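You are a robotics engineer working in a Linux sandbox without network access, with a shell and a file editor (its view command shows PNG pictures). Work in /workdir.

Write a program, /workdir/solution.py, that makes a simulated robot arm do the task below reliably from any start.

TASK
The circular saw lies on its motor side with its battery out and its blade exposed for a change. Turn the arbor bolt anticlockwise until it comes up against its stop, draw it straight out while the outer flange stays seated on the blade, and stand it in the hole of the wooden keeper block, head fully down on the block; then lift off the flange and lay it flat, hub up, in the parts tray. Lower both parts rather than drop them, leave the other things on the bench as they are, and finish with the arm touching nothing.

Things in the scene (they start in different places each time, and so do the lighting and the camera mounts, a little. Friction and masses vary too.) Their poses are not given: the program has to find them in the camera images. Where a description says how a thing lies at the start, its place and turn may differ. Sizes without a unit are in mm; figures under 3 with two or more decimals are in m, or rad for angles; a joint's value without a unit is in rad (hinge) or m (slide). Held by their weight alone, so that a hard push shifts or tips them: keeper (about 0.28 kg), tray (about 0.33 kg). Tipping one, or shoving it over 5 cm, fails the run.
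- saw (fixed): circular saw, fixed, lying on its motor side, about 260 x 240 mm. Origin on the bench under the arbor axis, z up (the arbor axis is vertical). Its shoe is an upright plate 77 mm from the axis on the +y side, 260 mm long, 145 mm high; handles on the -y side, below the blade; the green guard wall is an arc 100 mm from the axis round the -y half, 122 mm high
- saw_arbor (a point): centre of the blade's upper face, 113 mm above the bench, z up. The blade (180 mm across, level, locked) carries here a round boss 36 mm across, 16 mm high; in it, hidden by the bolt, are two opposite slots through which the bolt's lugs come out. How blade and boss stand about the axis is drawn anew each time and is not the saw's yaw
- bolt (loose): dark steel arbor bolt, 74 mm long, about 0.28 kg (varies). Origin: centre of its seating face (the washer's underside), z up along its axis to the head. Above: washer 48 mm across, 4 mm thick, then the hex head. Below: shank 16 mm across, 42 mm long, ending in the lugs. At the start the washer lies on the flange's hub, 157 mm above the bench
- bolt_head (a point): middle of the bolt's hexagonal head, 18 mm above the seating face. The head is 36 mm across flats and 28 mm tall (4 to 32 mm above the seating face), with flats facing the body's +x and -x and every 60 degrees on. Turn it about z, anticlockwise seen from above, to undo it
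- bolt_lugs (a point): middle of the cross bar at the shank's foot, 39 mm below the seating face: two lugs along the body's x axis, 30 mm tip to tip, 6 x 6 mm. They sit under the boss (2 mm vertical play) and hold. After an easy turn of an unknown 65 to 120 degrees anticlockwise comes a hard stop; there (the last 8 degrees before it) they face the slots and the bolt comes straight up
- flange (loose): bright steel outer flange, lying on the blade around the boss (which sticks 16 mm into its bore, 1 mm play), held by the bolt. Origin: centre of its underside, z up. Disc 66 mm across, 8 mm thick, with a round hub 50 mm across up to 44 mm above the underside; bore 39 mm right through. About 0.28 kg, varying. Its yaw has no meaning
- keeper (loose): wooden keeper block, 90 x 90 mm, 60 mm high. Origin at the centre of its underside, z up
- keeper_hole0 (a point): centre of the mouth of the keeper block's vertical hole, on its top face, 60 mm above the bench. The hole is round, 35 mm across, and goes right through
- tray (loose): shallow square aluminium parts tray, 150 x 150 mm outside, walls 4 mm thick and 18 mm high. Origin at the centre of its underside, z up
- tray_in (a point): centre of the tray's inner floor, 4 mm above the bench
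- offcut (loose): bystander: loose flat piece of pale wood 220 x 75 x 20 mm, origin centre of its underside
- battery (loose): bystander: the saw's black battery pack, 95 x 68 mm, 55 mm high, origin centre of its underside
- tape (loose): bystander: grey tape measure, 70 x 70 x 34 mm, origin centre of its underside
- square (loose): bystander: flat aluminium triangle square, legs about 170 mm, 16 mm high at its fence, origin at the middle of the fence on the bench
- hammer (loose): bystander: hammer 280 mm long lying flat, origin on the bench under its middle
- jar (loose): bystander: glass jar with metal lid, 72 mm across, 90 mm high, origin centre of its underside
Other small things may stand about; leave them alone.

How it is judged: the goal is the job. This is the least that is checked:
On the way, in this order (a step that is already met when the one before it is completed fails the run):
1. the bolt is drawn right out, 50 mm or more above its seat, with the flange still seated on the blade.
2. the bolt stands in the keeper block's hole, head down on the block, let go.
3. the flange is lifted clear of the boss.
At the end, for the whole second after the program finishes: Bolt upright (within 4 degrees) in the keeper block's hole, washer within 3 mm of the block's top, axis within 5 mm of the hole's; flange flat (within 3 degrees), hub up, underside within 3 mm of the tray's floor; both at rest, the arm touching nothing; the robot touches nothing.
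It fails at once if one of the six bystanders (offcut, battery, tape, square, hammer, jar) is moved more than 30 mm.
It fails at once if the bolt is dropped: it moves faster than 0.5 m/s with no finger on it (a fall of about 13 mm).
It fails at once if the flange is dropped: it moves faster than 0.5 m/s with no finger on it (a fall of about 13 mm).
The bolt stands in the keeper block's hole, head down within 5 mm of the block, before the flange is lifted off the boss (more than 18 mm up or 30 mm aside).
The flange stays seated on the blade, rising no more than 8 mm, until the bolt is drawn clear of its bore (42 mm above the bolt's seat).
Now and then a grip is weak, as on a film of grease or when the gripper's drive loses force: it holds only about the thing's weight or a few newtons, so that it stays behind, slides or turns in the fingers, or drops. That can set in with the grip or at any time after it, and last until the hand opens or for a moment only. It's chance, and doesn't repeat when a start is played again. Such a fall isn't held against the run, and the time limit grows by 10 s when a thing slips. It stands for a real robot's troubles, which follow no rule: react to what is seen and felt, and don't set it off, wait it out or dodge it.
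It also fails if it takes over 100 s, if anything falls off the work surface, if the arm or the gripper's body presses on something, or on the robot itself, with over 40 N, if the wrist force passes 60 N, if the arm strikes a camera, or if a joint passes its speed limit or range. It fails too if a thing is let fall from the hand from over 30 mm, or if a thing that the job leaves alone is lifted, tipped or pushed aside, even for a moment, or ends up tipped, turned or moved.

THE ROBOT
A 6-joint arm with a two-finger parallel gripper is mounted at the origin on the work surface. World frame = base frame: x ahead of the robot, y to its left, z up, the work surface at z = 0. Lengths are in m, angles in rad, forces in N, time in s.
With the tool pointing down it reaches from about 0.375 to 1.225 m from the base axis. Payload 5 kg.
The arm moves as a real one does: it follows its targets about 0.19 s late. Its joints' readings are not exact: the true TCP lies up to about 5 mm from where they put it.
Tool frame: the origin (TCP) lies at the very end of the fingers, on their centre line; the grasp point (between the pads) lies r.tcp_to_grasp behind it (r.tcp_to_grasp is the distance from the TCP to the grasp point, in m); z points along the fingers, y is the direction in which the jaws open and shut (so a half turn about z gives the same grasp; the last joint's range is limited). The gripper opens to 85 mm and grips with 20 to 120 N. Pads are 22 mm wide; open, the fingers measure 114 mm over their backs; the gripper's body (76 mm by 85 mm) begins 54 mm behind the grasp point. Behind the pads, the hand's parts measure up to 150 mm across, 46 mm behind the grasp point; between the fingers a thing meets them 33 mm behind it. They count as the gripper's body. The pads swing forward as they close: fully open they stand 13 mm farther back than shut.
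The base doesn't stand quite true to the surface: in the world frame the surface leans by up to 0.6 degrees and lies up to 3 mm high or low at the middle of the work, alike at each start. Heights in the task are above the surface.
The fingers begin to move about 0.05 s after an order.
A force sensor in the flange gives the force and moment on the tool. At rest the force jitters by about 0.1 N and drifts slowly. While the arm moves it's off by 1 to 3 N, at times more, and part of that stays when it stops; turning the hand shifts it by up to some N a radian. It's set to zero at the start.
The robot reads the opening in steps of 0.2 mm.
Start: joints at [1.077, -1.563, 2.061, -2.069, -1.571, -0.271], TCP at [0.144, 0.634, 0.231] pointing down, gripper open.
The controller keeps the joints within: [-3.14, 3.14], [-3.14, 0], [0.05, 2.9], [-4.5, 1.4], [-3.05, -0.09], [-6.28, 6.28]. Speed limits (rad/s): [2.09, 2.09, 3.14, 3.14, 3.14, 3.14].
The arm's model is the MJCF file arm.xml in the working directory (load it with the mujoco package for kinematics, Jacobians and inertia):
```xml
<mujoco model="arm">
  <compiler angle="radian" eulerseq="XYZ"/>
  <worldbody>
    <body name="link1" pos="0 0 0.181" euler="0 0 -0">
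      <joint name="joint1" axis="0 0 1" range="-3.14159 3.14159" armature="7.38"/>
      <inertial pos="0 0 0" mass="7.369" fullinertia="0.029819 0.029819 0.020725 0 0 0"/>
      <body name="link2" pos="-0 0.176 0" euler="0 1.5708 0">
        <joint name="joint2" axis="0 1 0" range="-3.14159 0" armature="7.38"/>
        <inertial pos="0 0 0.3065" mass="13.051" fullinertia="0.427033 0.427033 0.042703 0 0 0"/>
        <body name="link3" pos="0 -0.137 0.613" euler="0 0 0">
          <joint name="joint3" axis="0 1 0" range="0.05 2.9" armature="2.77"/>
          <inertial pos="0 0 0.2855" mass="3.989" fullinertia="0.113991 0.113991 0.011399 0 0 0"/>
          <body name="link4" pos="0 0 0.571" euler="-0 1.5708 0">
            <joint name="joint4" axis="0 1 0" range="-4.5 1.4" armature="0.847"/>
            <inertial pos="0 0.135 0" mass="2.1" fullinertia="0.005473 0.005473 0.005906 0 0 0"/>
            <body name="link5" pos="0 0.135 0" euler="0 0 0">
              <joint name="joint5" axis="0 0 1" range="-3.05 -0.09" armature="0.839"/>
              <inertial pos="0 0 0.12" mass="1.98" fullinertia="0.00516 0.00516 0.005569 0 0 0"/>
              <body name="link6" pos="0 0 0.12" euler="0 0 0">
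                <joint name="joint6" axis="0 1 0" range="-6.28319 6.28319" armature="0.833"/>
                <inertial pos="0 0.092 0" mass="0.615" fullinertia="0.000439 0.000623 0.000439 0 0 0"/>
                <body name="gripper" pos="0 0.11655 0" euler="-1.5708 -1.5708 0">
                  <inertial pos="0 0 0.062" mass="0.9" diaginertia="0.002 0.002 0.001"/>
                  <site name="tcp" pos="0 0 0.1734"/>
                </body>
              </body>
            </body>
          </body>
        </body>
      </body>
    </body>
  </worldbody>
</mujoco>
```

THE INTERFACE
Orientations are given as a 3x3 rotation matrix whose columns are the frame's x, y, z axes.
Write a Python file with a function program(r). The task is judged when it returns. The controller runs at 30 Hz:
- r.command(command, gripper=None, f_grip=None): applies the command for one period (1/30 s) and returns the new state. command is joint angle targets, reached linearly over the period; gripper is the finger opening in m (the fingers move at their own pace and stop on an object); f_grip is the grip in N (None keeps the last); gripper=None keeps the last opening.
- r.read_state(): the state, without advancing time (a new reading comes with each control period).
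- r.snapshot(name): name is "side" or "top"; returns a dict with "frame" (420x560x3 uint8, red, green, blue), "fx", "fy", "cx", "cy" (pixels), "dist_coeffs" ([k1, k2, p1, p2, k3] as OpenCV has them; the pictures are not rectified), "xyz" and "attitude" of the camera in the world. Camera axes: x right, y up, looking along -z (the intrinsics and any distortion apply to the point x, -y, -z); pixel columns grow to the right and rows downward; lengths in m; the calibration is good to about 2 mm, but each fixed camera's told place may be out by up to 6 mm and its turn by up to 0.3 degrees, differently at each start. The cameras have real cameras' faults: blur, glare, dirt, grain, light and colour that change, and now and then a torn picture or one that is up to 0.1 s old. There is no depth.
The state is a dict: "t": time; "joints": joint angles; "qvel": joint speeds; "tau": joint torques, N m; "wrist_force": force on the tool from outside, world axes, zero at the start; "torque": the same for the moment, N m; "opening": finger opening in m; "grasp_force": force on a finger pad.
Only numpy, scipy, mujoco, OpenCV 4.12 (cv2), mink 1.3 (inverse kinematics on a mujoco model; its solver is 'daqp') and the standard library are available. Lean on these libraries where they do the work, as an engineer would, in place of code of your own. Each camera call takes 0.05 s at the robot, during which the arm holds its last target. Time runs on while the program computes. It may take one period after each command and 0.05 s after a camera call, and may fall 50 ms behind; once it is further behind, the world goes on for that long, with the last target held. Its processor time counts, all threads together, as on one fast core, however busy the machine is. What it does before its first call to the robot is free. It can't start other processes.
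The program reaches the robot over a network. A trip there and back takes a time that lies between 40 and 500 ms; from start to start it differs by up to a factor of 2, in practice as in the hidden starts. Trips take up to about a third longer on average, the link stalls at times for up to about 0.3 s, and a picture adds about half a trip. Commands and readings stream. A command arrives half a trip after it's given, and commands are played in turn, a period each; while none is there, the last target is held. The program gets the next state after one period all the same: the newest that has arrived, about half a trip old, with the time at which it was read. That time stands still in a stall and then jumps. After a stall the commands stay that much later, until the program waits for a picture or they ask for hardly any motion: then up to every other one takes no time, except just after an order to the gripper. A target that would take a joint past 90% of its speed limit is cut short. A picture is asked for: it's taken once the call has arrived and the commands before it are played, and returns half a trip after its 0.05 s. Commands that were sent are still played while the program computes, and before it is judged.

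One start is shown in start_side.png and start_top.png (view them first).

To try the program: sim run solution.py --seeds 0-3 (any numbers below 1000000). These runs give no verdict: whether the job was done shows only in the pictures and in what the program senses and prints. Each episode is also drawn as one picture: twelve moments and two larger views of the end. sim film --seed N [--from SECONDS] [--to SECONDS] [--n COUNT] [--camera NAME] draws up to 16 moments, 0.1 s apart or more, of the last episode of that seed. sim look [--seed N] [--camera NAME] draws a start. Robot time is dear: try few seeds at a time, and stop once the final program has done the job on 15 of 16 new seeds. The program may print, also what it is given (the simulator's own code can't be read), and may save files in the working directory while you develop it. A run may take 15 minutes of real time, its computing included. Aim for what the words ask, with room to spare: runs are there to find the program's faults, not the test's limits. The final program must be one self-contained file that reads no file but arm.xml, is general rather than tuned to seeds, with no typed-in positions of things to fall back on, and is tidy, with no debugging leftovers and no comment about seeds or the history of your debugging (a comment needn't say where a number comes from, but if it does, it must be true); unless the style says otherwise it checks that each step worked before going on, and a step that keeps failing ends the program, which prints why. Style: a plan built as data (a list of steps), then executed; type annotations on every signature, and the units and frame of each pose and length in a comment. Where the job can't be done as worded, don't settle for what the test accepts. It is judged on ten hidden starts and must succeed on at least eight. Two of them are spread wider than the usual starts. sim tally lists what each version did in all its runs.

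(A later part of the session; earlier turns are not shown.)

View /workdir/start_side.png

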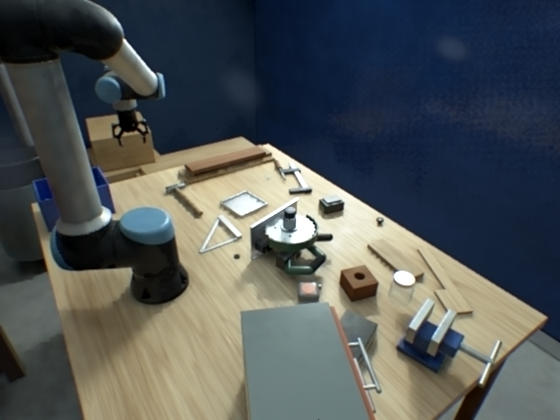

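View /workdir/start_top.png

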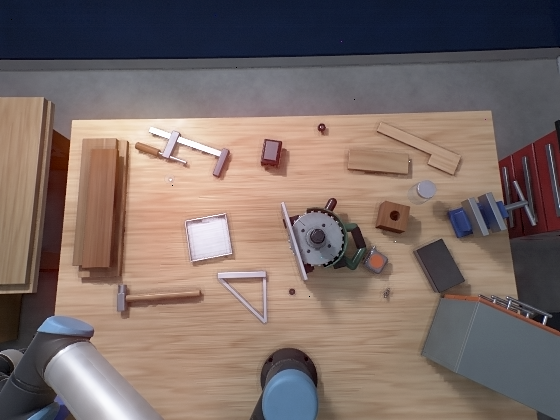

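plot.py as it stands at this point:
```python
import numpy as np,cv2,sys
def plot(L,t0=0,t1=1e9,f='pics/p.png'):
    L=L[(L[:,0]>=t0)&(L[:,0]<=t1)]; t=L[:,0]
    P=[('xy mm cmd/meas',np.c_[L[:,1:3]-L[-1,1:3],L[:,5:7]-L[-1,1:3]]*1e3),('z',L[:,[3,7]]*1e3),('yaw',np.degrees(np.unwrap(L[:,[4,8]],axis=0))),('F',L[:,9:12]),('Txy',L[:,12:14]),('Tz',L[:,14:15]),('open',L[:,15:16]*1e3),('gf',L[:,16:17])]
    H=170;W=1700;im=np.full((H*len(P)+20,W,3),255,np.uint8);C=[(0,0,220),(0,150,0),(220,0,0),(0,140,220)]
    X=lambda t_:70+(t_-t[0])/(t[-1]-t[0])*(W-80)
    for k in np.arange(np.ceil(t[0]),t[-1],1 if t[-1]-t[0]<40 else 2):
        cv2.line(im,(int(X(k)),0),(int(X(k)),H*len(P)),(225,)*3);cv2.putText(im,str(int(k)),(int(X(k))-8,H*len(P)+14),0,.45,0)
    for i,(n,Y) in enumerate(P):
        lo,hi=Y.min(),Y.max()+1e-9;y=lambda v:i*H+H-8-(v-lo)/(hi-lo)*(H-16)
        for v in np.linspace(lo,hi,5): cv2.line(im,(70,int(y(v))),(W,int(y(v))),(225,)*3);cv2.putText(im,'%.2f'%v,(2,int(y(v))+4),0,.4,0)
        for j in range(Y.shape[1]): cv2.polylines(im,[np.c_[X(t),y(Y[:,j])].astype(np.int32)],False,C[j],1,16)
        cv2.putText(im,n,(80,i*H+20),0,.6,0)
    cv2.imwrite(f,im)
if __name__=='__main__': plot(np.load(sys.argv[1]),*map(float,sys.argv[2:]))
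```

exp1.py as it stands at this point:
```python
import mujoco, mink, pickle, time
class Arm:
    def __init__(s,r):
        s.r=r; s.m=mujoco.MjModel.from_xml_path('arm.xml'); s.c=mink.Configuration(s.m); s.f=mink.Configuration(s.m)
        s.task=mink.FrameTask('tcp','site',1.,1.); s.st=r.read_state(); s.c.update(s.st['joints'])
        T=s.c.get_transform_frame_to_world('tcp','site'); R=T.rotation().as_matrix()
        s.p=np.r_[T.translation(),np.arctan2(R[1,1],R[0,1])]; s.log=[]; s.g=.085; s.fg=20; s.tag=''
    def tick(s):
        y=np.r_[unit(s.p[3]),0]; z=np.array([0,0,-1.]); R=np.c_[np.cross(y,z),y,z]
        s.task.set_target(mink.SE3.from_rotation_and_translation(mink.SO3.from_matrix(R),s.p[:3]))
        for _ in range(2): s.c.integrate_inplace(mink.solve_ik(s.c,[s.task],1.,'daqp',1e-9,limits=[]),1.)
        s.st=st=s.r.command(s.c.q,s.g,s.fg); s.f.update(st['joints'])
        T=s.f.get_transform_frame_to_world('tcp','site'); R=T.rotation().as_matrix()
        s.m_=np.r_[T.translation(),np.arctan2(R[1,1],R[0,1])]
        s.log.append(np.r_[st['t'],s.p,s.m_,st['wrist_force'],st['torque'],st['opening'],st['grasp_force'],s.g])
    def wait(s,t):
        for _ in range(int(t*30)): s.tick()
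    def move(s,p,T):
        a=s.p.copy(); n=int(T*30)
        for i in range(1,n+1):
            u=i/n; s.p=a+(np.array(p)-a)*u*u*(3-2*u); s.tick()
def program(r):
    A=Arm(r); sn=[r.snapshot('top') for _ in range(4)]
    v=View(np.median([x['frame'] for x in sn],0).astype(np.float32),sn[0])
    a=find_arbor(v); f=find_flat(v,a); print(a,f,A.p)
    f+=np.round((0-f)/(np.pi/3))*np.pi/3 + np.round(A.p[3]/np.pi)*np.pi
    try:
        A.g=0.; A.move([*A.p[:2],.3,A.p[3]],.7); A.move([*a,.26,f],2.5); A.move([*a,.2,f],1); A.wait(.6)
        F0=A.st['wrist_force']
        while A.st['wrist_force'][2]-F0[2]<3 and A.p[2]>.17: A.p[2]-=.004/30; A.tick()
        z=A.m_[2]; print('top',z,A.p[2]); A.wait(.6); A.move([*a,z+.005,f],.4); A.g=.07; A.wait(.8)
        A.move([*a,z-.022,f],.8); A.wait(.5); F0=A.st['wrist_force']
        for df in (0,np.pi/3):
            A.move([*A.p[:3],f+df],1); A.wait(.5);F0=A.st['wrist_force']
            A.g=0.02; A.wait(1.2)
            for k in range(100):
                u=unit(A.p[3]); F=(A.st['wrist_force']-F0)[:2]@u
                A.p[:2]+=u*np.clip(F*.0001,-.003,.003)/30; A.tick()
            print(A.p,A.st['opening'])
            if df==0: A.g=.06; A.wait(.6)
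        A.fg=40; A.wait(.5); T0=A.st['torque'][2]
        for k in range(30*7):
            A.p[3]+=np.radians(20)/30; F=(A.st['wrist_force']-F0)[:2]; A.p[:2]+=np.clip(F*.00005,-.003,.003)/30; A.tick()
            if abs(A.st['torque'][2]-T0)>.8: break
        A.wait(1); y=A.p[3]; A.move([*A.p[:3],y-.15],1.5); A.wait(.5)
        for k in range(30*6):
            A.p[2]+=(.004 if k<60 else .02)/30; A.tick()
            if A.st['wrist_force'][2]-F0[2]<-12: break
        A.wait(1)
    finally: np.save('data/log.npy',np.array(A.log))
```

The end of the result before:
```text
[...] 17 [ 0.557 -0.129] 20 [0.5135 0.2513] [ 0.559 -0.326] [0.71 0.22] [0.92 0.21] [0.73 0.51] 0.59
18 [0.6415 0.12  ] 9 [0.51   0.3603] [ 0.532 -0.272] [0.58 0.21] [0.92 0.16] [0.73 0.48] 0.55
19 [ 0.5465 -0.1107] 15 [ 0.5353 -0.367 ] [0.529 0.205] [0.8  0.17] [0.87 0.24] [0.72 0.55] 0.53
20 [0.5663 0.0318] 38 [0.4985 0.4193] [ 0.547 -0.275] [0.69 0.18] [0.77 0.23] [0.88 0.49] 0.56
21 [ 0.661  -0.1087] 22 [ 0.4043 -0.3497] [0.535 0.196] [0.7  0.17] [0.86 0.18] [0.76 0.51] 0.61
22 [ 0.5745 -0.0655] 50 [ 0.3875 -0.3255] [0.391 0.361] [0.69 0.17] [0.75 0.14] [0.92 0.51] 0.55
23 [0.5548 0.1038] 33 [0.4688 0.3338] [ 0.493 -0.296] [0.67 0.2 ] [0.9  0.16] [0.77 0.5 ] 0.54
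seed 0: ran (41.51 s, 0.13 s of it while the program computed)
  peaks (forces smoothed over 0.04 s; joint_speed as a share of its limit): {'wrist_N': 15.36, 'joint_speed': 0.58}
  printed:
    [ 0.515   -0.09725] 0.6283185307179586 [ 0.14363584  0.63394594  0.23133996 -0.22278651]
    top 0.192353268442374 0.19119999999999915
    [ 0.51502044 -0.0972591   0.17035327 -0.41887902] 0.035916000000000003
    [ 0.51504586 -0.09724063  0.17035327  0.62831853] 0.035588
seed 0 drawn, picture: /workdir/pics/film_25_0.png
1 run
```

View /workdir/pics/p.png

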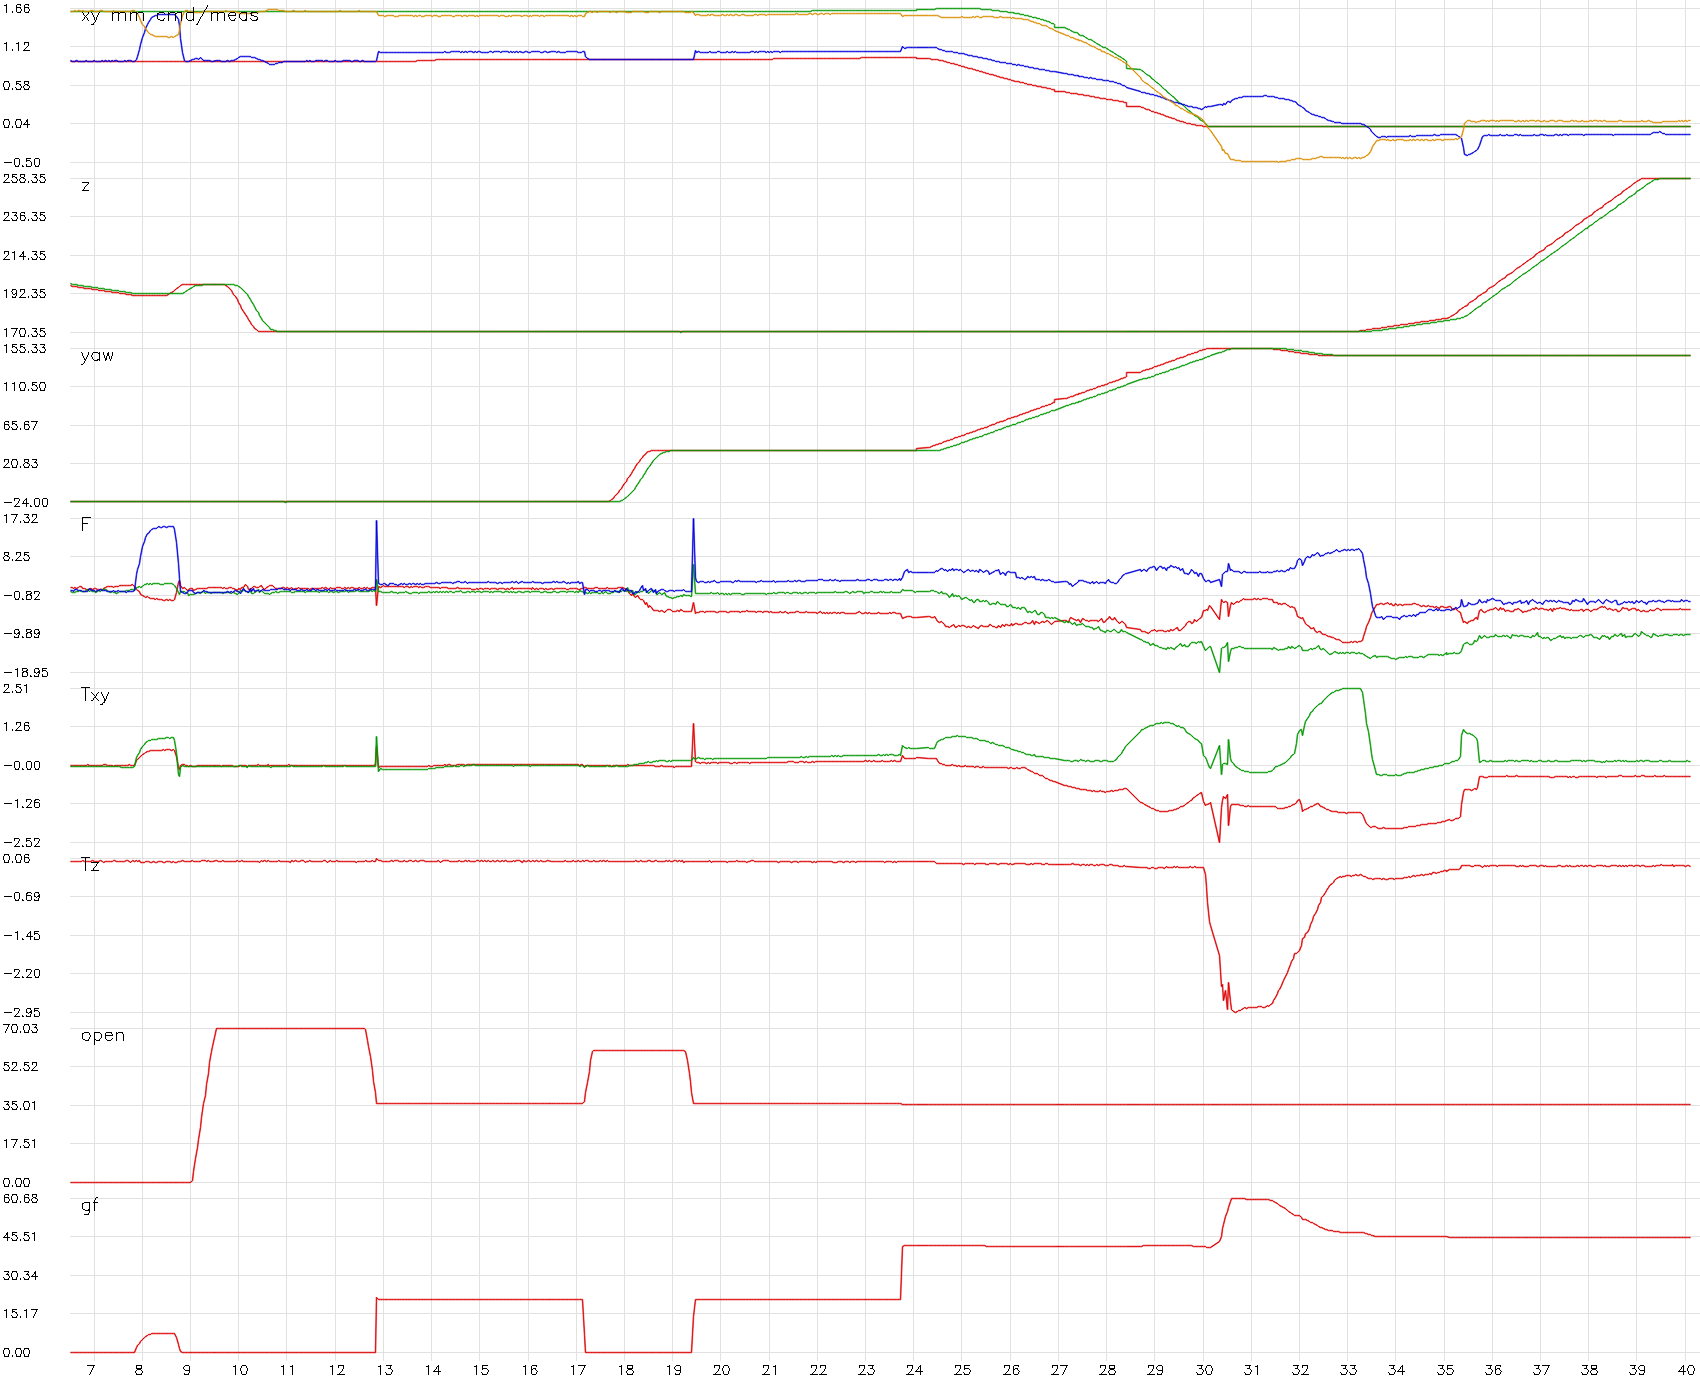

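```bash
cd /workdir; python - <<'E'
s=open('exp1.py').read()
a=s.index("        for df in (0,np.pi/3)"); b=s.index("    finally")
s=s[:a]+'''        for off,df in ((0,0),(.003,0),(-.007,0),(0,np.pi/3),(0,np.pi/3+.25),(0,np.pi/3+.25+.5),(0,np.pi/3+.25+.5+.5)):
            u=unit(f+df); A.move([*(a+off*u),A.p[2],f+df],.8); A.wait(.4); F0=A.st['wrist_force']; T0=A.st['torque']; print('bias',np.degrees(f+df).round(),F0.round(2),T0.round(3))
            for g in np.arange(.056,.03,-.001): A.g=g; A.tick()
            A.wait(.6); F=A.st['wrist_force']-F0; T=A.st['torque']-T0
            print(off,round(df,2),'open',A.st['opening'],'F',F.round(1),'Fu',F[:2]@u,'T',T.round(2),'dp',((A.m_-A.p)[:2]@u*1e3).round(2),A.st['grasp_force'])
            A.g=.06; A.wait(.4)
'''+s[b:]
open('exp2.py','w').write(s)
E
cat vis.py exp2.py > e.py; sim run e.py --seeds 1; python plot.py data/log.npy 9
```

View /workdir/pics/p.png

View /workdir/pics/film_25_0.png

```text
seed 1: ran (33.82 s, 0.13 s of it while the program computed)
  peaks (forces smoothed over 0.04 s; joint_speed as a share of its limit): {'wrist_N': 44.03, 'joint_speed': 0.58}
  printed:
    [ 0.483  -0.0825] 0.5759586531581288 [ 0.14363502  0.6339514   0.23134188 -0.22279419]
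    top 0.19265282732442227 0.19146666666666584
    bias -27.0 [-0.31 -0.33  0.22] [-0.009 -0.029 -0.003]
    0 0 open 0.036244 F [ 23.2 -10.6  26.9] Fu 25.457216405121578 T [-3.42 -7.19  0.19] dp 4.64 18.653451814170694
    bias -27.0 [-1.06 -0.4   0.06] [-0.006 -0.025  0.002]
    0.003 0 open 0.035916000000000003 F [17.4 -7.9 18.2] Fu 19.126547656667896 T [-2.51 -5.36  0.15] dp 3.32 19.14097851038605
    bias -27.0 [ 8.68 -4.7   8.87] [-1.273 -2.727  0.073]
    -0.007 0 open 0.04592 F [19.8 -9.2 19.2] Fu 21.804530160134707 T [-2.96 -6.16  0.13] dp 5.32 17.228348941462173
    bias 33.0 [1.23 3.25 0.  ] [ 0.001 -0.038 -0.028]
    0 1.05 open 0.037556 F [0.3 0.7 3.5] Fu 0.6541101563859529 T [ 0.16  0.06 -0.  ] dp 0.11 17.19720097258687
    bias 47.0 [ 1.36  4.27 -0.21] [ 0.002 -0.016 -0.055]
    0 1.3 open 0.036408 F [-5.5 -3.   6.8] Fu -5.888886841497638 T [-1.09  1.74 -0.06] dp -0.25 19.097315229882952
    bias 76.0 [ 0.85  5.75 -0.12] [ 0.011 -0.033 -0.075]
    0 1.8 open 0.037392 F [-10.9 -21.6  27.7] Fu -23.5451139716054 T [-6.73  3.2  -0.32] dp -1.9 17.67169994294818
    bias 105.0 [-0.5   4.23  2.88] [-0.895  0.088 -0.176]
    0 2.3 open 0.040836 F [  4.7 -27.1  28.7] Fu -27.448703978570542 T [-8.17 -1.89 -0.19] dp -4.13 17.306045555960736
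seed 1 drawn, picture: /workdir/pics/film_26_1.png
1 run
```

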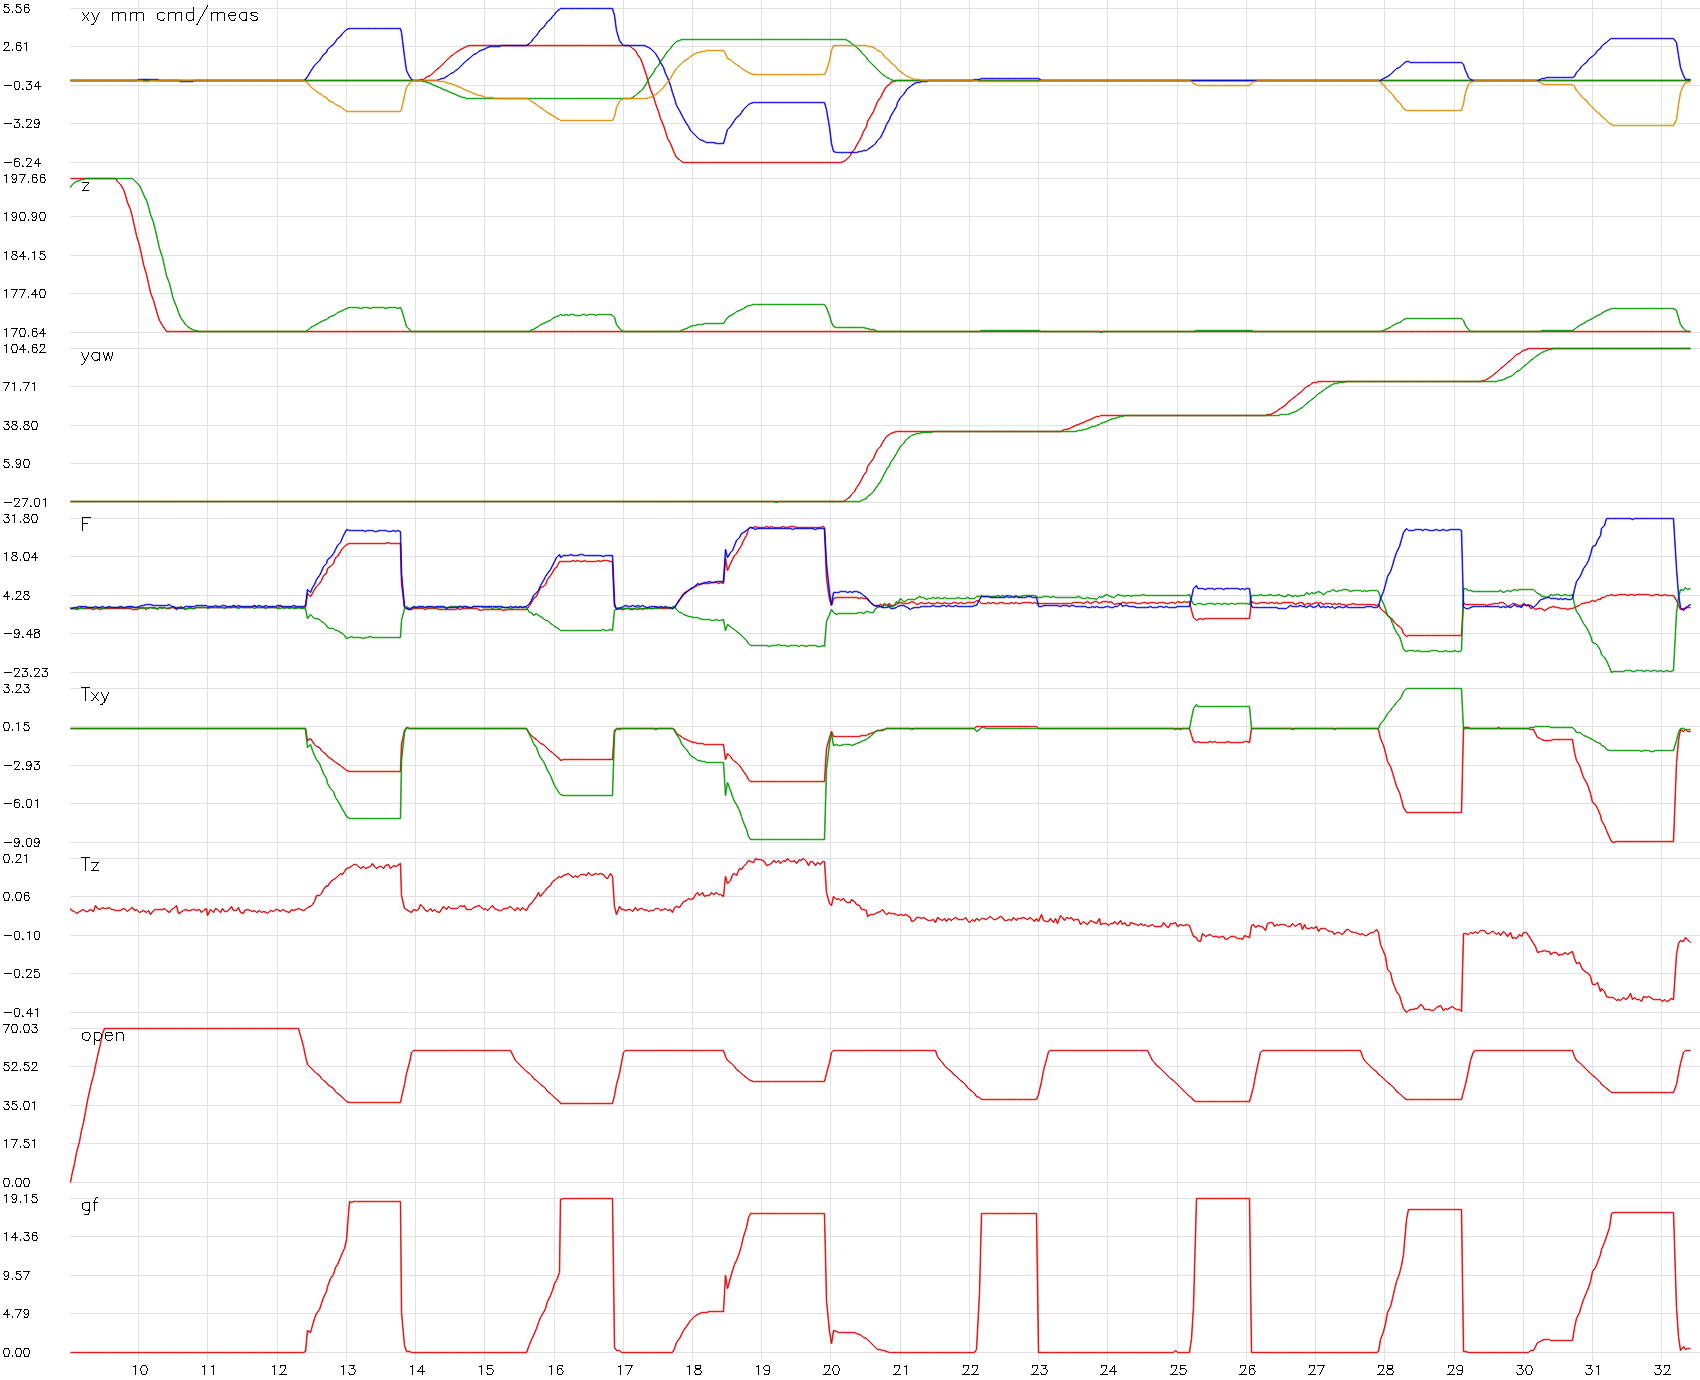

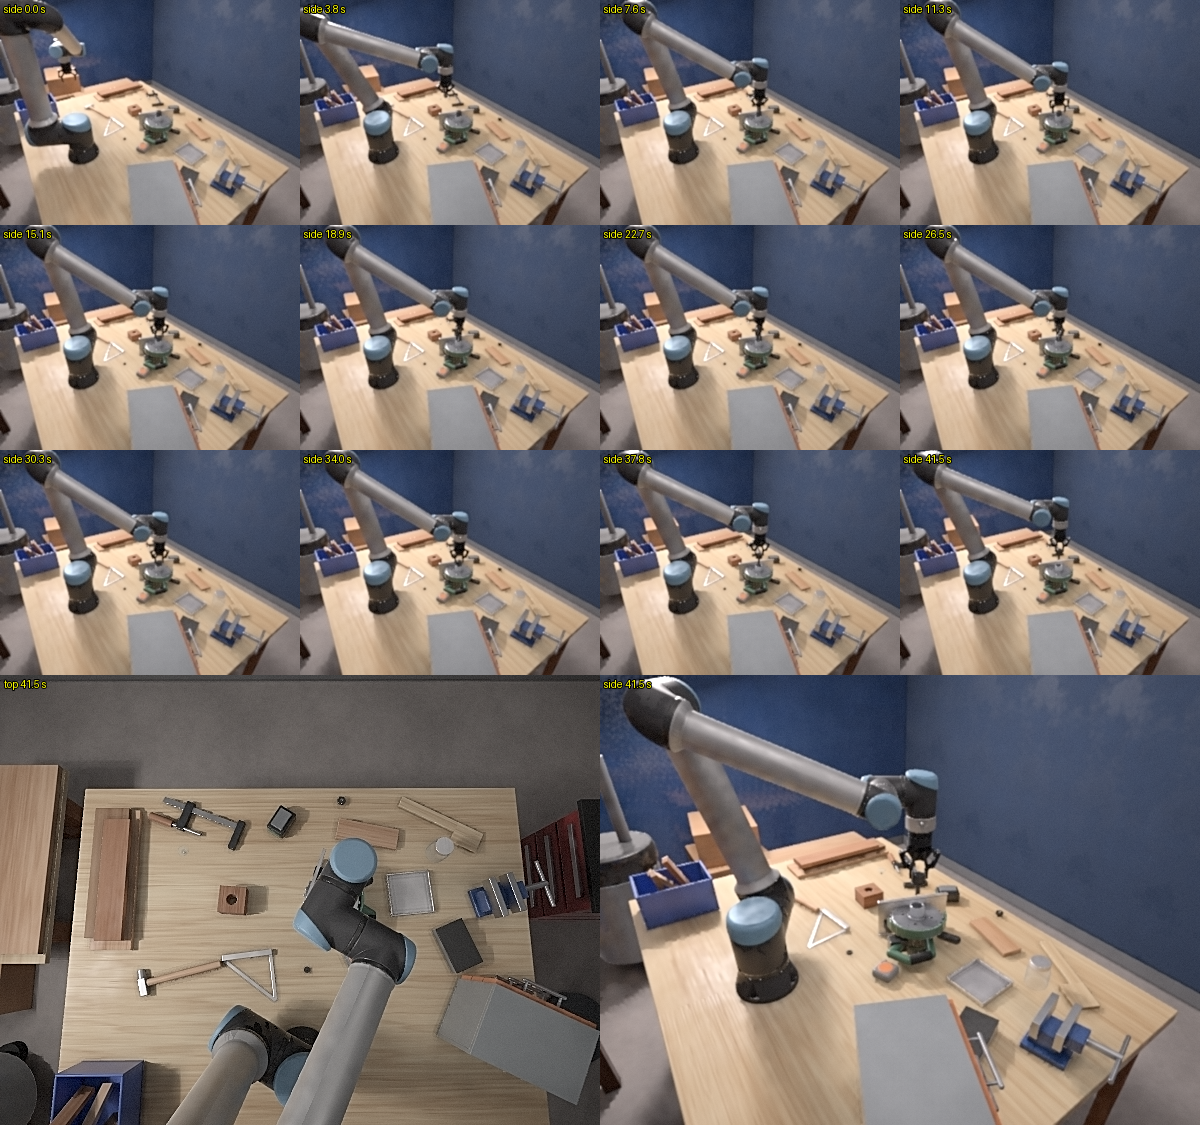

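```bash
cd /workdir; cat > head.py <<'E'
"""Take the arbor bolt and the outer flange off a circular saw and put them away.

The top camera finds the saw, the keeper block and the tray; touch then finds the bolt exactly, and
the difference between the two corrects the other places. The job is the list PLAN, run by program().

Units are m, rad, s, N and N m. Positions are in the world (robot base) frame. A pose is
[x, y, z, yaw] of the TCP with the fingers pointing down; yaw is the world direction of the jaws' travel.
"""
from __future__ import annotations

from collections import deque
from dataclasses import dataclass, field
from typing import Any, Callable

import cv2
import mink
import mujoco
import numpy as np
from scipy import ndimage

Array = np.ndarray

# Heights above the bench, m.
BLADE_Z = 0.113
SEAT_Z = 0.157
HEAD_TOP_Z = 0.189
KEEPER_Z = 0.060
TRAY_RIM_Z = 0.018
TRAY_FLOOR_Z = 0.004

# Sizes of the parts, m.
BLADE_HOLE_RADIUS = 0.050  # from the arbor axis to the blade's four holes, measured in the pictures
HEAD_FLATS = 0.036
SHANK_LENGTH = 0.042
HUB_WIDTH = 0.050
KEEPER_HOLE = 0.035
TRAY_SIDE = 0.150

# TCP heights above the bench, m.
BOLT_GRIP_Z = 0.166
FLANGE_GRIP_Z = 0.128
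TRAVEL_Z = 0.245
FLANGE_TRAVEL_Z = 0.200

PERIOD = 1 / 30  # s
FULL_OPENING = 0.085  # m
LIGHT_GRIP = 20.0  # N
FIRM_GRIP = 50.0  # N
SENSOR_LEVER = 0.29  # m, from the point the moments are read about to the fingertips
TOUCH_FORCE = 3.0  # N
STOP_TORQUE = 0.5  # N m
SLIP_ROOM = 0.022  # m that a part may have slid down in the fingers


class StepFailed(Exception):
    """A step did not do what it should have."""


# ---------------------------------------------------------------- seeing


E
cat > body.py <<'E'


def photograph(r: Any, name: str, count: int = 4) -> View:
    """Median of a few pictures brought to one brightness, which removes grain and torn frames."""
    shots = [r.snapshot(name) for _ in range(count)]
    frames = np.float32([shot["frame"] for shot in shots])
    levels = frames.mean((1, 2, 3), keepdims=True)
    return View(np.median(frames * (levels.mean() / levels), 0), shots[0])


# ---------------------------------------------------------------- moving and feeling


def rotated(xy: Array, angle: float) -> Array:
    """Vector xy turned anticlockwise by angle, rad."""
    return xy[0] * unit(angle) + xy[1] * unit(angle + np.pi / 2)


class Arm:
    """Streams TCP poses to the robot and keeps its latest readings."""

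    def __init__(self, r: Any) -> None:
        model = mujoco.MjModel.from_xml_path("arm.xml")
        self.r = r
        self.ordered, self.sensed = mink.Configuration(model), mink.Configuration(model)
        self.task = mink.FrameTask("tcp", "site", position_cost=1.0, orientation_cost=1.0)
        self.state = r.read_state()
        self.ordered.update(self.state["joints"])
        self.target = self.pose_of(self.ordered, 0.0)  # pose last ordered
        self.pose = self.target.copy()  # pose last read
        self.opening, self.grip = FULL_OPENING, LIGHT_GRIP  # finger order: m, N
        self.wrenches: deque[Array] = deque([np.zeros(6)], maxlen=6)  # world axes: N, N m
        self.zero, self.zero_yaw = np.zeros(6), self.target[3]
        self.hand_bias = np.zeros(2)  # the part of the xy moment's offset that turns with the hand, N m

    @staticmethod
    def pose_of(configuration: mink.Configuration, near_yaw: float) -> Array:
        """TCP pose of a configuration, with its yaw within half a turn of near_yaw (rad)."""
        frame = configuration.get_transform_frame_to_world("tcp", "site")
        jaws = frame.rotation().as_matrix()[:, 1]
        turn = (np.arctan2(jaws[1], jaws[0]) - near_yaw + np.pi) % (2 * np.pi) - np.pi
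        return np.r_[frame.translation(), near_yaw + turn]

    def tick(self) -> None:
        """Send the target pose and the finger order for one period, and take the readings."""
        jaws, down = np.r_[unit(self.target[3]), 0.0], np.array([0.0, 0.0, -1.0])
        attitude = mink.SO3.from_matrix(np.c_[np.cross(jaws, down), jaws, down])
        self.task.set_target(mink.SE3.from_rotation_and_translation(attitude, self.target[:3]))
        for _ in range(2):
            self.ordered.integrate_inplace(mink.solve_ik(self.ordered, [self.task], 1.0, "daqp", 1e-9), 1.0)
        self.state = self.r.command(self.ordered.q, self.opening, self.grip)
        self.sensed.update(self.state["joints"])
        self.pose = self.pose_of(self.sensed, self.target[3])
        self.wrenches.append(np.r_[self.state["wrist_force"], self.state["torque"]])

    def wait(self, seconds: float, each: Callable[[], None] | None = None) -> None:
        """Hold the target, calling each() every period."""
        for _ in range(round(seconds / PERIOD)):
            self.tick()
            if each:
                each()

    def settle(self) -> None:
        """Wait until the arm has caught up with its target and the force has calmed."""
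        for _ in range(30):
            error = np.abs(self.pose - self.target)
            if error[:3].max() < 0.0005 and error[3] < 0.005:
                break
            self.tick()
        self.wait(0.2)

    def move(self, xy: Array | None = None, z: float | None = None, yaw: float | None = None,
             speed: float = 0.25, turn_rate: float = 1.2, each: Callable[[], None] | None = None) -> None:
        """Glide in a straight line to world xy, z (m) and yaw (rad) at a mean speed (m/s, rad/s)."""
        change = np.zeros(4)
        for part, value in ((slice(0, 2), xy), (2, z), (3, yaw)):
            if value is not None:
                change[part] = value - self.target[part]
        distance = np.linalg.norm(change[:3])
        seconds = max(distance / speed, abs(change[3]) / turn_rate, 2.5 * np.sqrt(distance), 0.2)
        progress = (1 - np.cos(np.linspace(0, np.pi, round(seconds / PERIOD) + 1))) / 2
        for share in np.diff(progress):
            self.target += share * change
            self.tick()
            if each:
                each()

    def nearest_yaw(self, yaw: float, period: float) -> float:
        """The yaw + k * period (rad) nearest the present one that keeps the last joint well in range."""
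        options = yaw + period * np.arange(-12, 13)
        options = options[(options > -3.6) & (options < 1.2)]
        return float(options[np.abs(options - self.target[3]).argmin()])

    def tare(self) -> None:
        """Come to rest and take the present force and moment as zero."""
        self.settle()
        self.zero, self.zero_yaw = np.mean(self.wrenches, 0), self.pose[3]

    def tare_after_turn(self) -> None:
        """Tare, and learn from the change since the last tare how the moment's offset turns with the hand."""
        before, yaw_before = self.zero[3:5], self.zero_yaw
        self.tare()
        turning = np.array([rotated(axis, self.zero_yaw) - rotated(axis, yaw_before) for axis in np.eye(2)]).T
        self.hand_bias = np.linalg.solve(turning, self.zero[3:5] - before)

    def push_up(self) -> float:
        """Upward force on the tool since the tare, N."""
        return float(self.wrenches[-1][2] - self.zero[2])

    def twist(self) -> float:
        """Anticlockwise moment on the tool since the tare, N m."""
        return float(self.wrenches[-1][5] - self.zero[5])

    def tilt_moment(self) -> Array:
        """World xy moment on the tool since the tare, N m."""
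        offset = self.zero[3:5] + rotated(self.hand_bias, self.pose[3]) - rotated(self.hand_bias, self.zero_yaw)
        return self.wrenches[-1][3:5] - offset

    def push_aside(self) -> Array:
        """World xy force on the fingertips (N), taken from the moment, which is the steadier reading."""
        return rotated(self.tilt_moment(), -np.pi / 2) / SENSOR_LEVER

    def give_way(self, along: Array | None = None) -> None:
        """Shift the target so as to relieve a sideways force, only along a world xy direction if given."""
        force = self.push_aside()
        if along is not None:
            jaws = unit(self.pose[3])
            force = along * (force @ jaws) / (along @ jaws)
        size = np.linalg.norm(force)
        if size > 0.3:
            self.target[:2] += force / size * min(0.0005 * (size - 0.3), 0.008) * PERIOD

    def lower_to_touch(self, stages: list[tuple[float, float]], each: Callable[[], None] | None = None) -> bool:
        """Go down through stages of (world z in m, speed in m/s); stop, and say so, on touching something."""
        for z, speed in stages:
            while self.target[2] > z:
                self.target[2] -= speed * PERIOD
                self.tick()
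                if each:
                    each()
                if self.push_up() > TOUCH_FORCE:
                    self.target[2] = self.pose[2] - 0.0002
                    return True
        return False

    def open_to(self, opening: float) -> None:
        """Order a finger opening (m) and wait for it."""
        self.opening = opening
        for _ in range(60):
            self.tick()
            if abs(self.state["opening"] - opening) < 0.002:
                return
        raise StepFailed("the fingers do not open")

    def close_on(self, width: float, along: Array) -> None:
        """Close lightly on a held-down part of a width (m), letting it draw the hand along world xy 'along'."""
        self.grip = LIGHT_GRIP
        calm = 0
        for _ in range(round(8 / PERIOD)):
            load = abs(self.push_aside() @ unit(self.pose[3]))
            self.opening = max(self.opening - np.interp(load, [1, 8], [0.035, 0]) * PERIOD, width - 0.015)
            self.give_way(along)
            self.tick()
            calm = calm + 1 if self.opening < width - 0.004 and load < 1.0 else 0
            if calm >= 12:
                break
        self.opening = width - 0.015
        if not width - 0.002 < self.state["opening"] < width + 0.007:
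            raise StepFailed(f"the fingers stopped {self.state['opening'] * 1000:.0f} mm apart")


# ---------------------------------------------------------------- the steps


@dataclass
class Job:
    """What is known of the scene. Places are world xy, m."""

    arm: Arm
    arbor_seen: Array = field(default_factory=lambda: np.zeros(2))
    keeper_seen: Array = field(default_factory=lambda: np.zeros(2))
    tray_seen: Array = field(default_factory=lambda: np.zeros(2))
    arbor: Array = field(default_factory=lambda: np.zeros(2))  # as the arm's joints put it
    flat: float = 0.0  # world direction of a flat of the bolt's head, rad
    bench: float = 0.0  # world z of the bench at the saw as the arm's joints put it, m
    width: float = 0.0  # finger opening on the part in the hand, m

    def felt(self, seen: Array) -> Array:
        """Where the arm's joints will put a place that the camera saw."""
        return seen + self.arbor - self.arbor_seen

    def yaw_beside_saw(self, place: Array) -> float:
        """Yaw (rad) that turns the hand's narrow side to the saw at a place."""
        away = place - self.arbor
        return self.arm.nearest_yaw(np.arctan2(away[1], away[0]) + np.pi / 2, np.pi)

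    def check_held(self) -> None:
        """Fail if the fingers have closed past the part."""
        if self.arm.state["opening"] < self.width - 0.004:
            raise StepFailed("the part has left the fingers")


def survey(job: Job) -> None:
    """Find the arbor, the keeper and the tray."""
    view = photograph(job.arm.r, "top")
    job.arbor_seen = find_arbor(view)
    job.keeper_seen = find_keeper(view, job.arbor_seen)
    job.tray_seen = find_tray(view, job.arbor_seen)
    job.flat = find_flat(view, job.arbor_seen)
    job.arbor = job.arbor_seen.copy()


def touch_head(job: Job) -> None:
    """Feel the top of the bolt's head with the shut fingers, which gives the bench's height."""
    arm = job.arm
    arm.opening = 0.0
    arm.move(z=max(arm.target[2], TRAVEL_Z))
    arm.move(job.arbor, TRAVEL_Z, job.flat - 2 * np.pi / 3, speed=0.35)
    arm.move(z=HEAD_TOP_Z + 0.013)
    arm.tare()
    if not arm.lower_to_touch([(HEAD_TOP_Z - 0.012, 0.007)]):
        raise StepFailed("no bolt head under the fingers")
    job.bench = arm.pose[2] - HEAD_TOP_Z
    arm.move(z=arm.pose[2] + 0.004)


def grip_head(job: Job) -> None:
    """Centre the hand on the head by closing on two pairs of flats in turn, then hold it firmly."""
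    arm = job.arm
    arm.open_to(0.074)
    arm.move(z=job.bench + BOLT_GRIP_Z)
    arm.tare()
    first = arm.target[3]
    arm.close_on(HEAD_FLATS, unit(first))
    arm.open_to(0.068)
    arm.tare()
    arm.move(yaw=first + np.pi / 3)
    arm.tare_after_turn()
    arm.close_on(HEAD_FLATS, unit(first + np.pi / 2))
    arm.grip = FIRM_GRIP
    arm.wait(0.4, arm.give_way)
    job.arbor = arm.target[:2].copy()


def turn_bolt(job: Job) -> None:
    """Turn anticlockwise until the stop is felt, and ease off just enough to unload it."""
    arm = job.arm
    limit = arm.target[3] + np.radians(160)
    while arm.twist() > -STOP_TORQUE:
        if arm.target[3] > limit:
            raise StepFailed("no stop was felt")
        arm.target[3] += np.radians(22) * PERIOD
        arm.give_way()
        arm.tick()
    stop = arm.pose[3]
    arm.target[3] = stop
    arm.wait(0.4)
    arm.move(yaw=stop - np.radians(3.5))
    arm.wait(0.6, arm.give_way)
    job.arbor = arm.target[:2].copy()
    job.width = arm.state["opening"]


def draw_out(job: Job, z: float) -> None:
    """Lift the part in the hand straight up to world z (m), slowly while it could still catch."""
    arm = job.arm
    start = arm.target[2]
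    while arm.target[2] < start + 0.024:
        arm.target[2] += np.interp(arm.target[2] - start, [0.005, 0.012], [0.007, 0.02]) * PERIOD
        arm.give_way()
        arm.tick()
        if arm.push_up() < -15:
            arm.move(z=start)
            raise StepFailed("the part is caught")
    arm.move(z=z, speed=0.08, each=job.check_held)
    arm.wait(0.3, job.check_held)


def draw_bolt(job: Job) -> None:
    """Draw the bolt out through the slots."""
    draw_out(job, job.bench + TRAVEL_Z)


def carry_bolt(job: Job) -> None:
    """Bring the bolt over the keeper."""
    hole = job.felt(job.keeper_seen)
    job.arm.move(hole, yaw=job.yaw_beside_saw(hole), each=job.check_held)


def enter_hole(job: Job) -> None:
    """Lower the lugs into the hole; where they land on its rim, step away from the point that touches."""
    arm = job.arm
    mouth = job.bench + KEEPER_Z + SHANK_LENGTH + BOLT_GRIP_Z - SEAT_Z
    arm.move(z=mouth + SLIP_ROOM + 0.004, each=job.check_held)
    arm.tare()
    for _ in range(8):
        if not arm.lower_to_touch([(mouth + 0.007, 0.015), (mouth - 0.010, 0.008)], job.check_held):
            return
        arm.wait(0.6)
        force = np.mean(arm.wrenches, 0)[:3] - arm.zero[:3]
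        moment = np.mean(arm.wrenches, 0)[3:5] - arm.zero[3:5]
        print("rim", arm.pose[2] - mouth, force, moment)
        touch = rotated(moment, np.pi / 2)
        arm.move(z=arm.pose[2] + 0.003)
        arm.move(arm.target[:2] - 0.0025 * touch / np.linalg.norm(touch))
        arm.tare()
    raise StepFailed("the lugs do not go into the hole")


def seat_bolt(job: Job) -> None:
    """Sweep the lugs round inside the hole, which centres the bolt, then set the head down on the block."""
    arm = job.arm
    seated = job.bench + KEEPER_Z + BOLT_GRIP_Z - SEAT_Z
    yaw = arm.target[3]

    def follow() -> None:
        job.check_held()
        arm.give_way()

    for turn in (0.9, -0.9, 0.0):
        arm.move(yaw=yaw + turn, each=follow)
    arm.tare()
    if not arm.lower_to_touch([(seated + 0.007, 0.015), (seated - 0.012, 0.007)], job.check_held):
        raise StepFailed("the head does not meet the block")
    arm.wait(0.3)
    print("seated", arm.pose[2] - seated)


def let_go(job: Job) -> None:
    """Open the fingers and rise clear."""
    arm = job.arm
    arm.grip = LIGHT_GRIP
    arm.open_to(job.width + 0.02)
    arm.move(z=job.bench + FLANGE_TRAVEL_Z)


def grip_flange(job: Job) -> None:
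    """Take the flange by its hub."""
    arm = job.arm
    arm.opening = 0.068
    arm.move(job.arbor, yaw=job.yaw_beside_saw(job.felt(job.tray_seen)))
    arm.move(z=job.bench + FLANGE_GRIP_Z)
    arm.tare()
    arm.close_on(HUB_WIDTH, unit(arm.target[3]))
    arm.grip = FIRM_GRIP
    arm.wait(0.3, arm.give_way)
    job.width = arm.state["opening"]


def lift_flange(job: Job) -> None:
    """Lift the flange off the boss and above the saw's shoe."""
    draw_out(job, job.bench + FLANGE_TRAVEL_Z)


def lay_flange(job: Job) -> None:
    """Set the flange down in the tray, off its middle if the saw is near."""
    arm = job.arm
    spot = job.felt(job.tray_seen)
    distance = np.linalg.norm(spot - job.arbor)
    spot = spot + (spot - job.arbor) / distance * np.clip(0.25 - distance, 0, 0.022)
    down = job.bench + TRAY_FLOOR_Z + FLANGE_GRIP_Z - BLADE_Z
    arm.move(spot, yaw=job.yaw_beside_saw(spot), each=job.check_held)
    arm.move(z=down + SLIP_ROOM + 0.006, each=job.check_held)
    arm.tare()
    if not arm.lower_to_touch([(down + 0.007, 0.015), (down - 0.012, 0.007)], job.check_held):
        raise StepFailed("the flange does not meet the tray")
    arm.wait(0.3)
    print("laid", arm.pose[2] - down)


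PLAN = [survey, touch_head, grip_head, turn_bolt, draw_bolt, carry_bolt, enter_hole, seat_bolt, let_go,
        grip_flange, lift_flange, lay_flange, let_go]


def program(r: Any) -> None:
    job = Job(Arm(r))
    for step in PLAN:
        try:
            step(job)
        except StepFailed as e:
            print("FAILED", step.__name__, e)
            job.arm.wait(1)
            return
        print(step.__name__, round(job.arm.state["t"], 1), ((job.arbor-job.arbor_seen)*1e3).round(1), round(job.bench*1e3,1), job.arm.state["opening"], ((job.arm.target[:2]-job.felt(job.keeper_seen))*1e3).round(1) if step in (enter_hole,seat_bolt) else '')
    job.arm.settle()
E
cat > wrap.py <<'E'

import time as _time, pickle as _pickle
_program=program
def program(r):
    log=[]; shots=[]; tick=Arm.tick
    def t(s):
        tick(s); st=s.state
        log.append(np.r_[st['t'],s.target,s.pose,st['wrist_force'],st['torque'],st['opening'],st['grasp_force'],s.opening])
    Arm.tick=t
    class R:
        tcp_to_grasp=r.tcp_to_grasp
        def command(s,*a,**k): return r.command(*a,**k)
        def read_state(s): return r.read_state()
        def snapshot(s,n): x=r.snapshot(n); shots.append((n,x)); return x
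    try: _program(R())
    finally:
        k=str(_time.time_ns())[-13:-4]; np.save(f'data/L{k}.npy',np.array(log)); _pickle.dump(shots,open(f'data/S{k}.pkl','wb')); print('log',k)
E
python - <<'E'
s=open('vis.py').read()
s=s[s.index('#BEGIN')+7:s.index('#END')]
s=''.join(l for l in s.splitlines(True) if 'DBG' not in l)
open('solution.py','w').write(open('head.py').read()+s+open('body.py').read())
E
cat solution.py wrap.py > e.py; sim run e.py --seeds 1-3
```

```text
seed 1: stopped at 10.78 s: the force at the wrist passed 60 N (10.78 s, 0.66 s of it while the program computed)
  peaks (forces smoothed over 0.04 s; joint_speed as a share of its limit): {'wrist_N': 60.3, 'joint_speed': 0.67}
  printed:
    survey 0.0 [0. 0.] 0.0 0.085444 
    touch_head 7.0 [0. 0.] 3.6 0.0 
    log 832719757
seed 2: stopped at 14.37 s: the force at the wrist passed 60 N (14.37 s, 0.66 s of it while the program computed)
  peaks (forces smoothed over 0.04 s; joint_speed as a share of its limit): {'wrist_N': 60.71, 'joint_speed': 0.56}
  printed:
    survey 0.0 [0. 0.] 0.0 0.085444 
    touch_head 7.3 [0. 0.] 2.1 0.0 
    log 833146756
seed 3: stopped at 10.63 s: the force at the wrist passed 60 N (10.63 s, 0.62 s of it while the program computed)
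  peaks (forces smoothed over 0.04 s; joint_speed as a share of its limit): {'wrist_N': 60.39, 'joint_speed': 0.52}
  printed:
    survey 0.0 [0. 0.] 0.0 0.085444 
    touch_head 7.0 [0. 0.] 2.2 0.0 
    log 832821780
seed 1 drawn, picture: /workdir/pics/film_29_1.png
seed 2 drawn, picture: /workdir/pics/film_29_2.png
seed 3 drawn, picture: /workdir/pics/film_29_3.png
3 run
```

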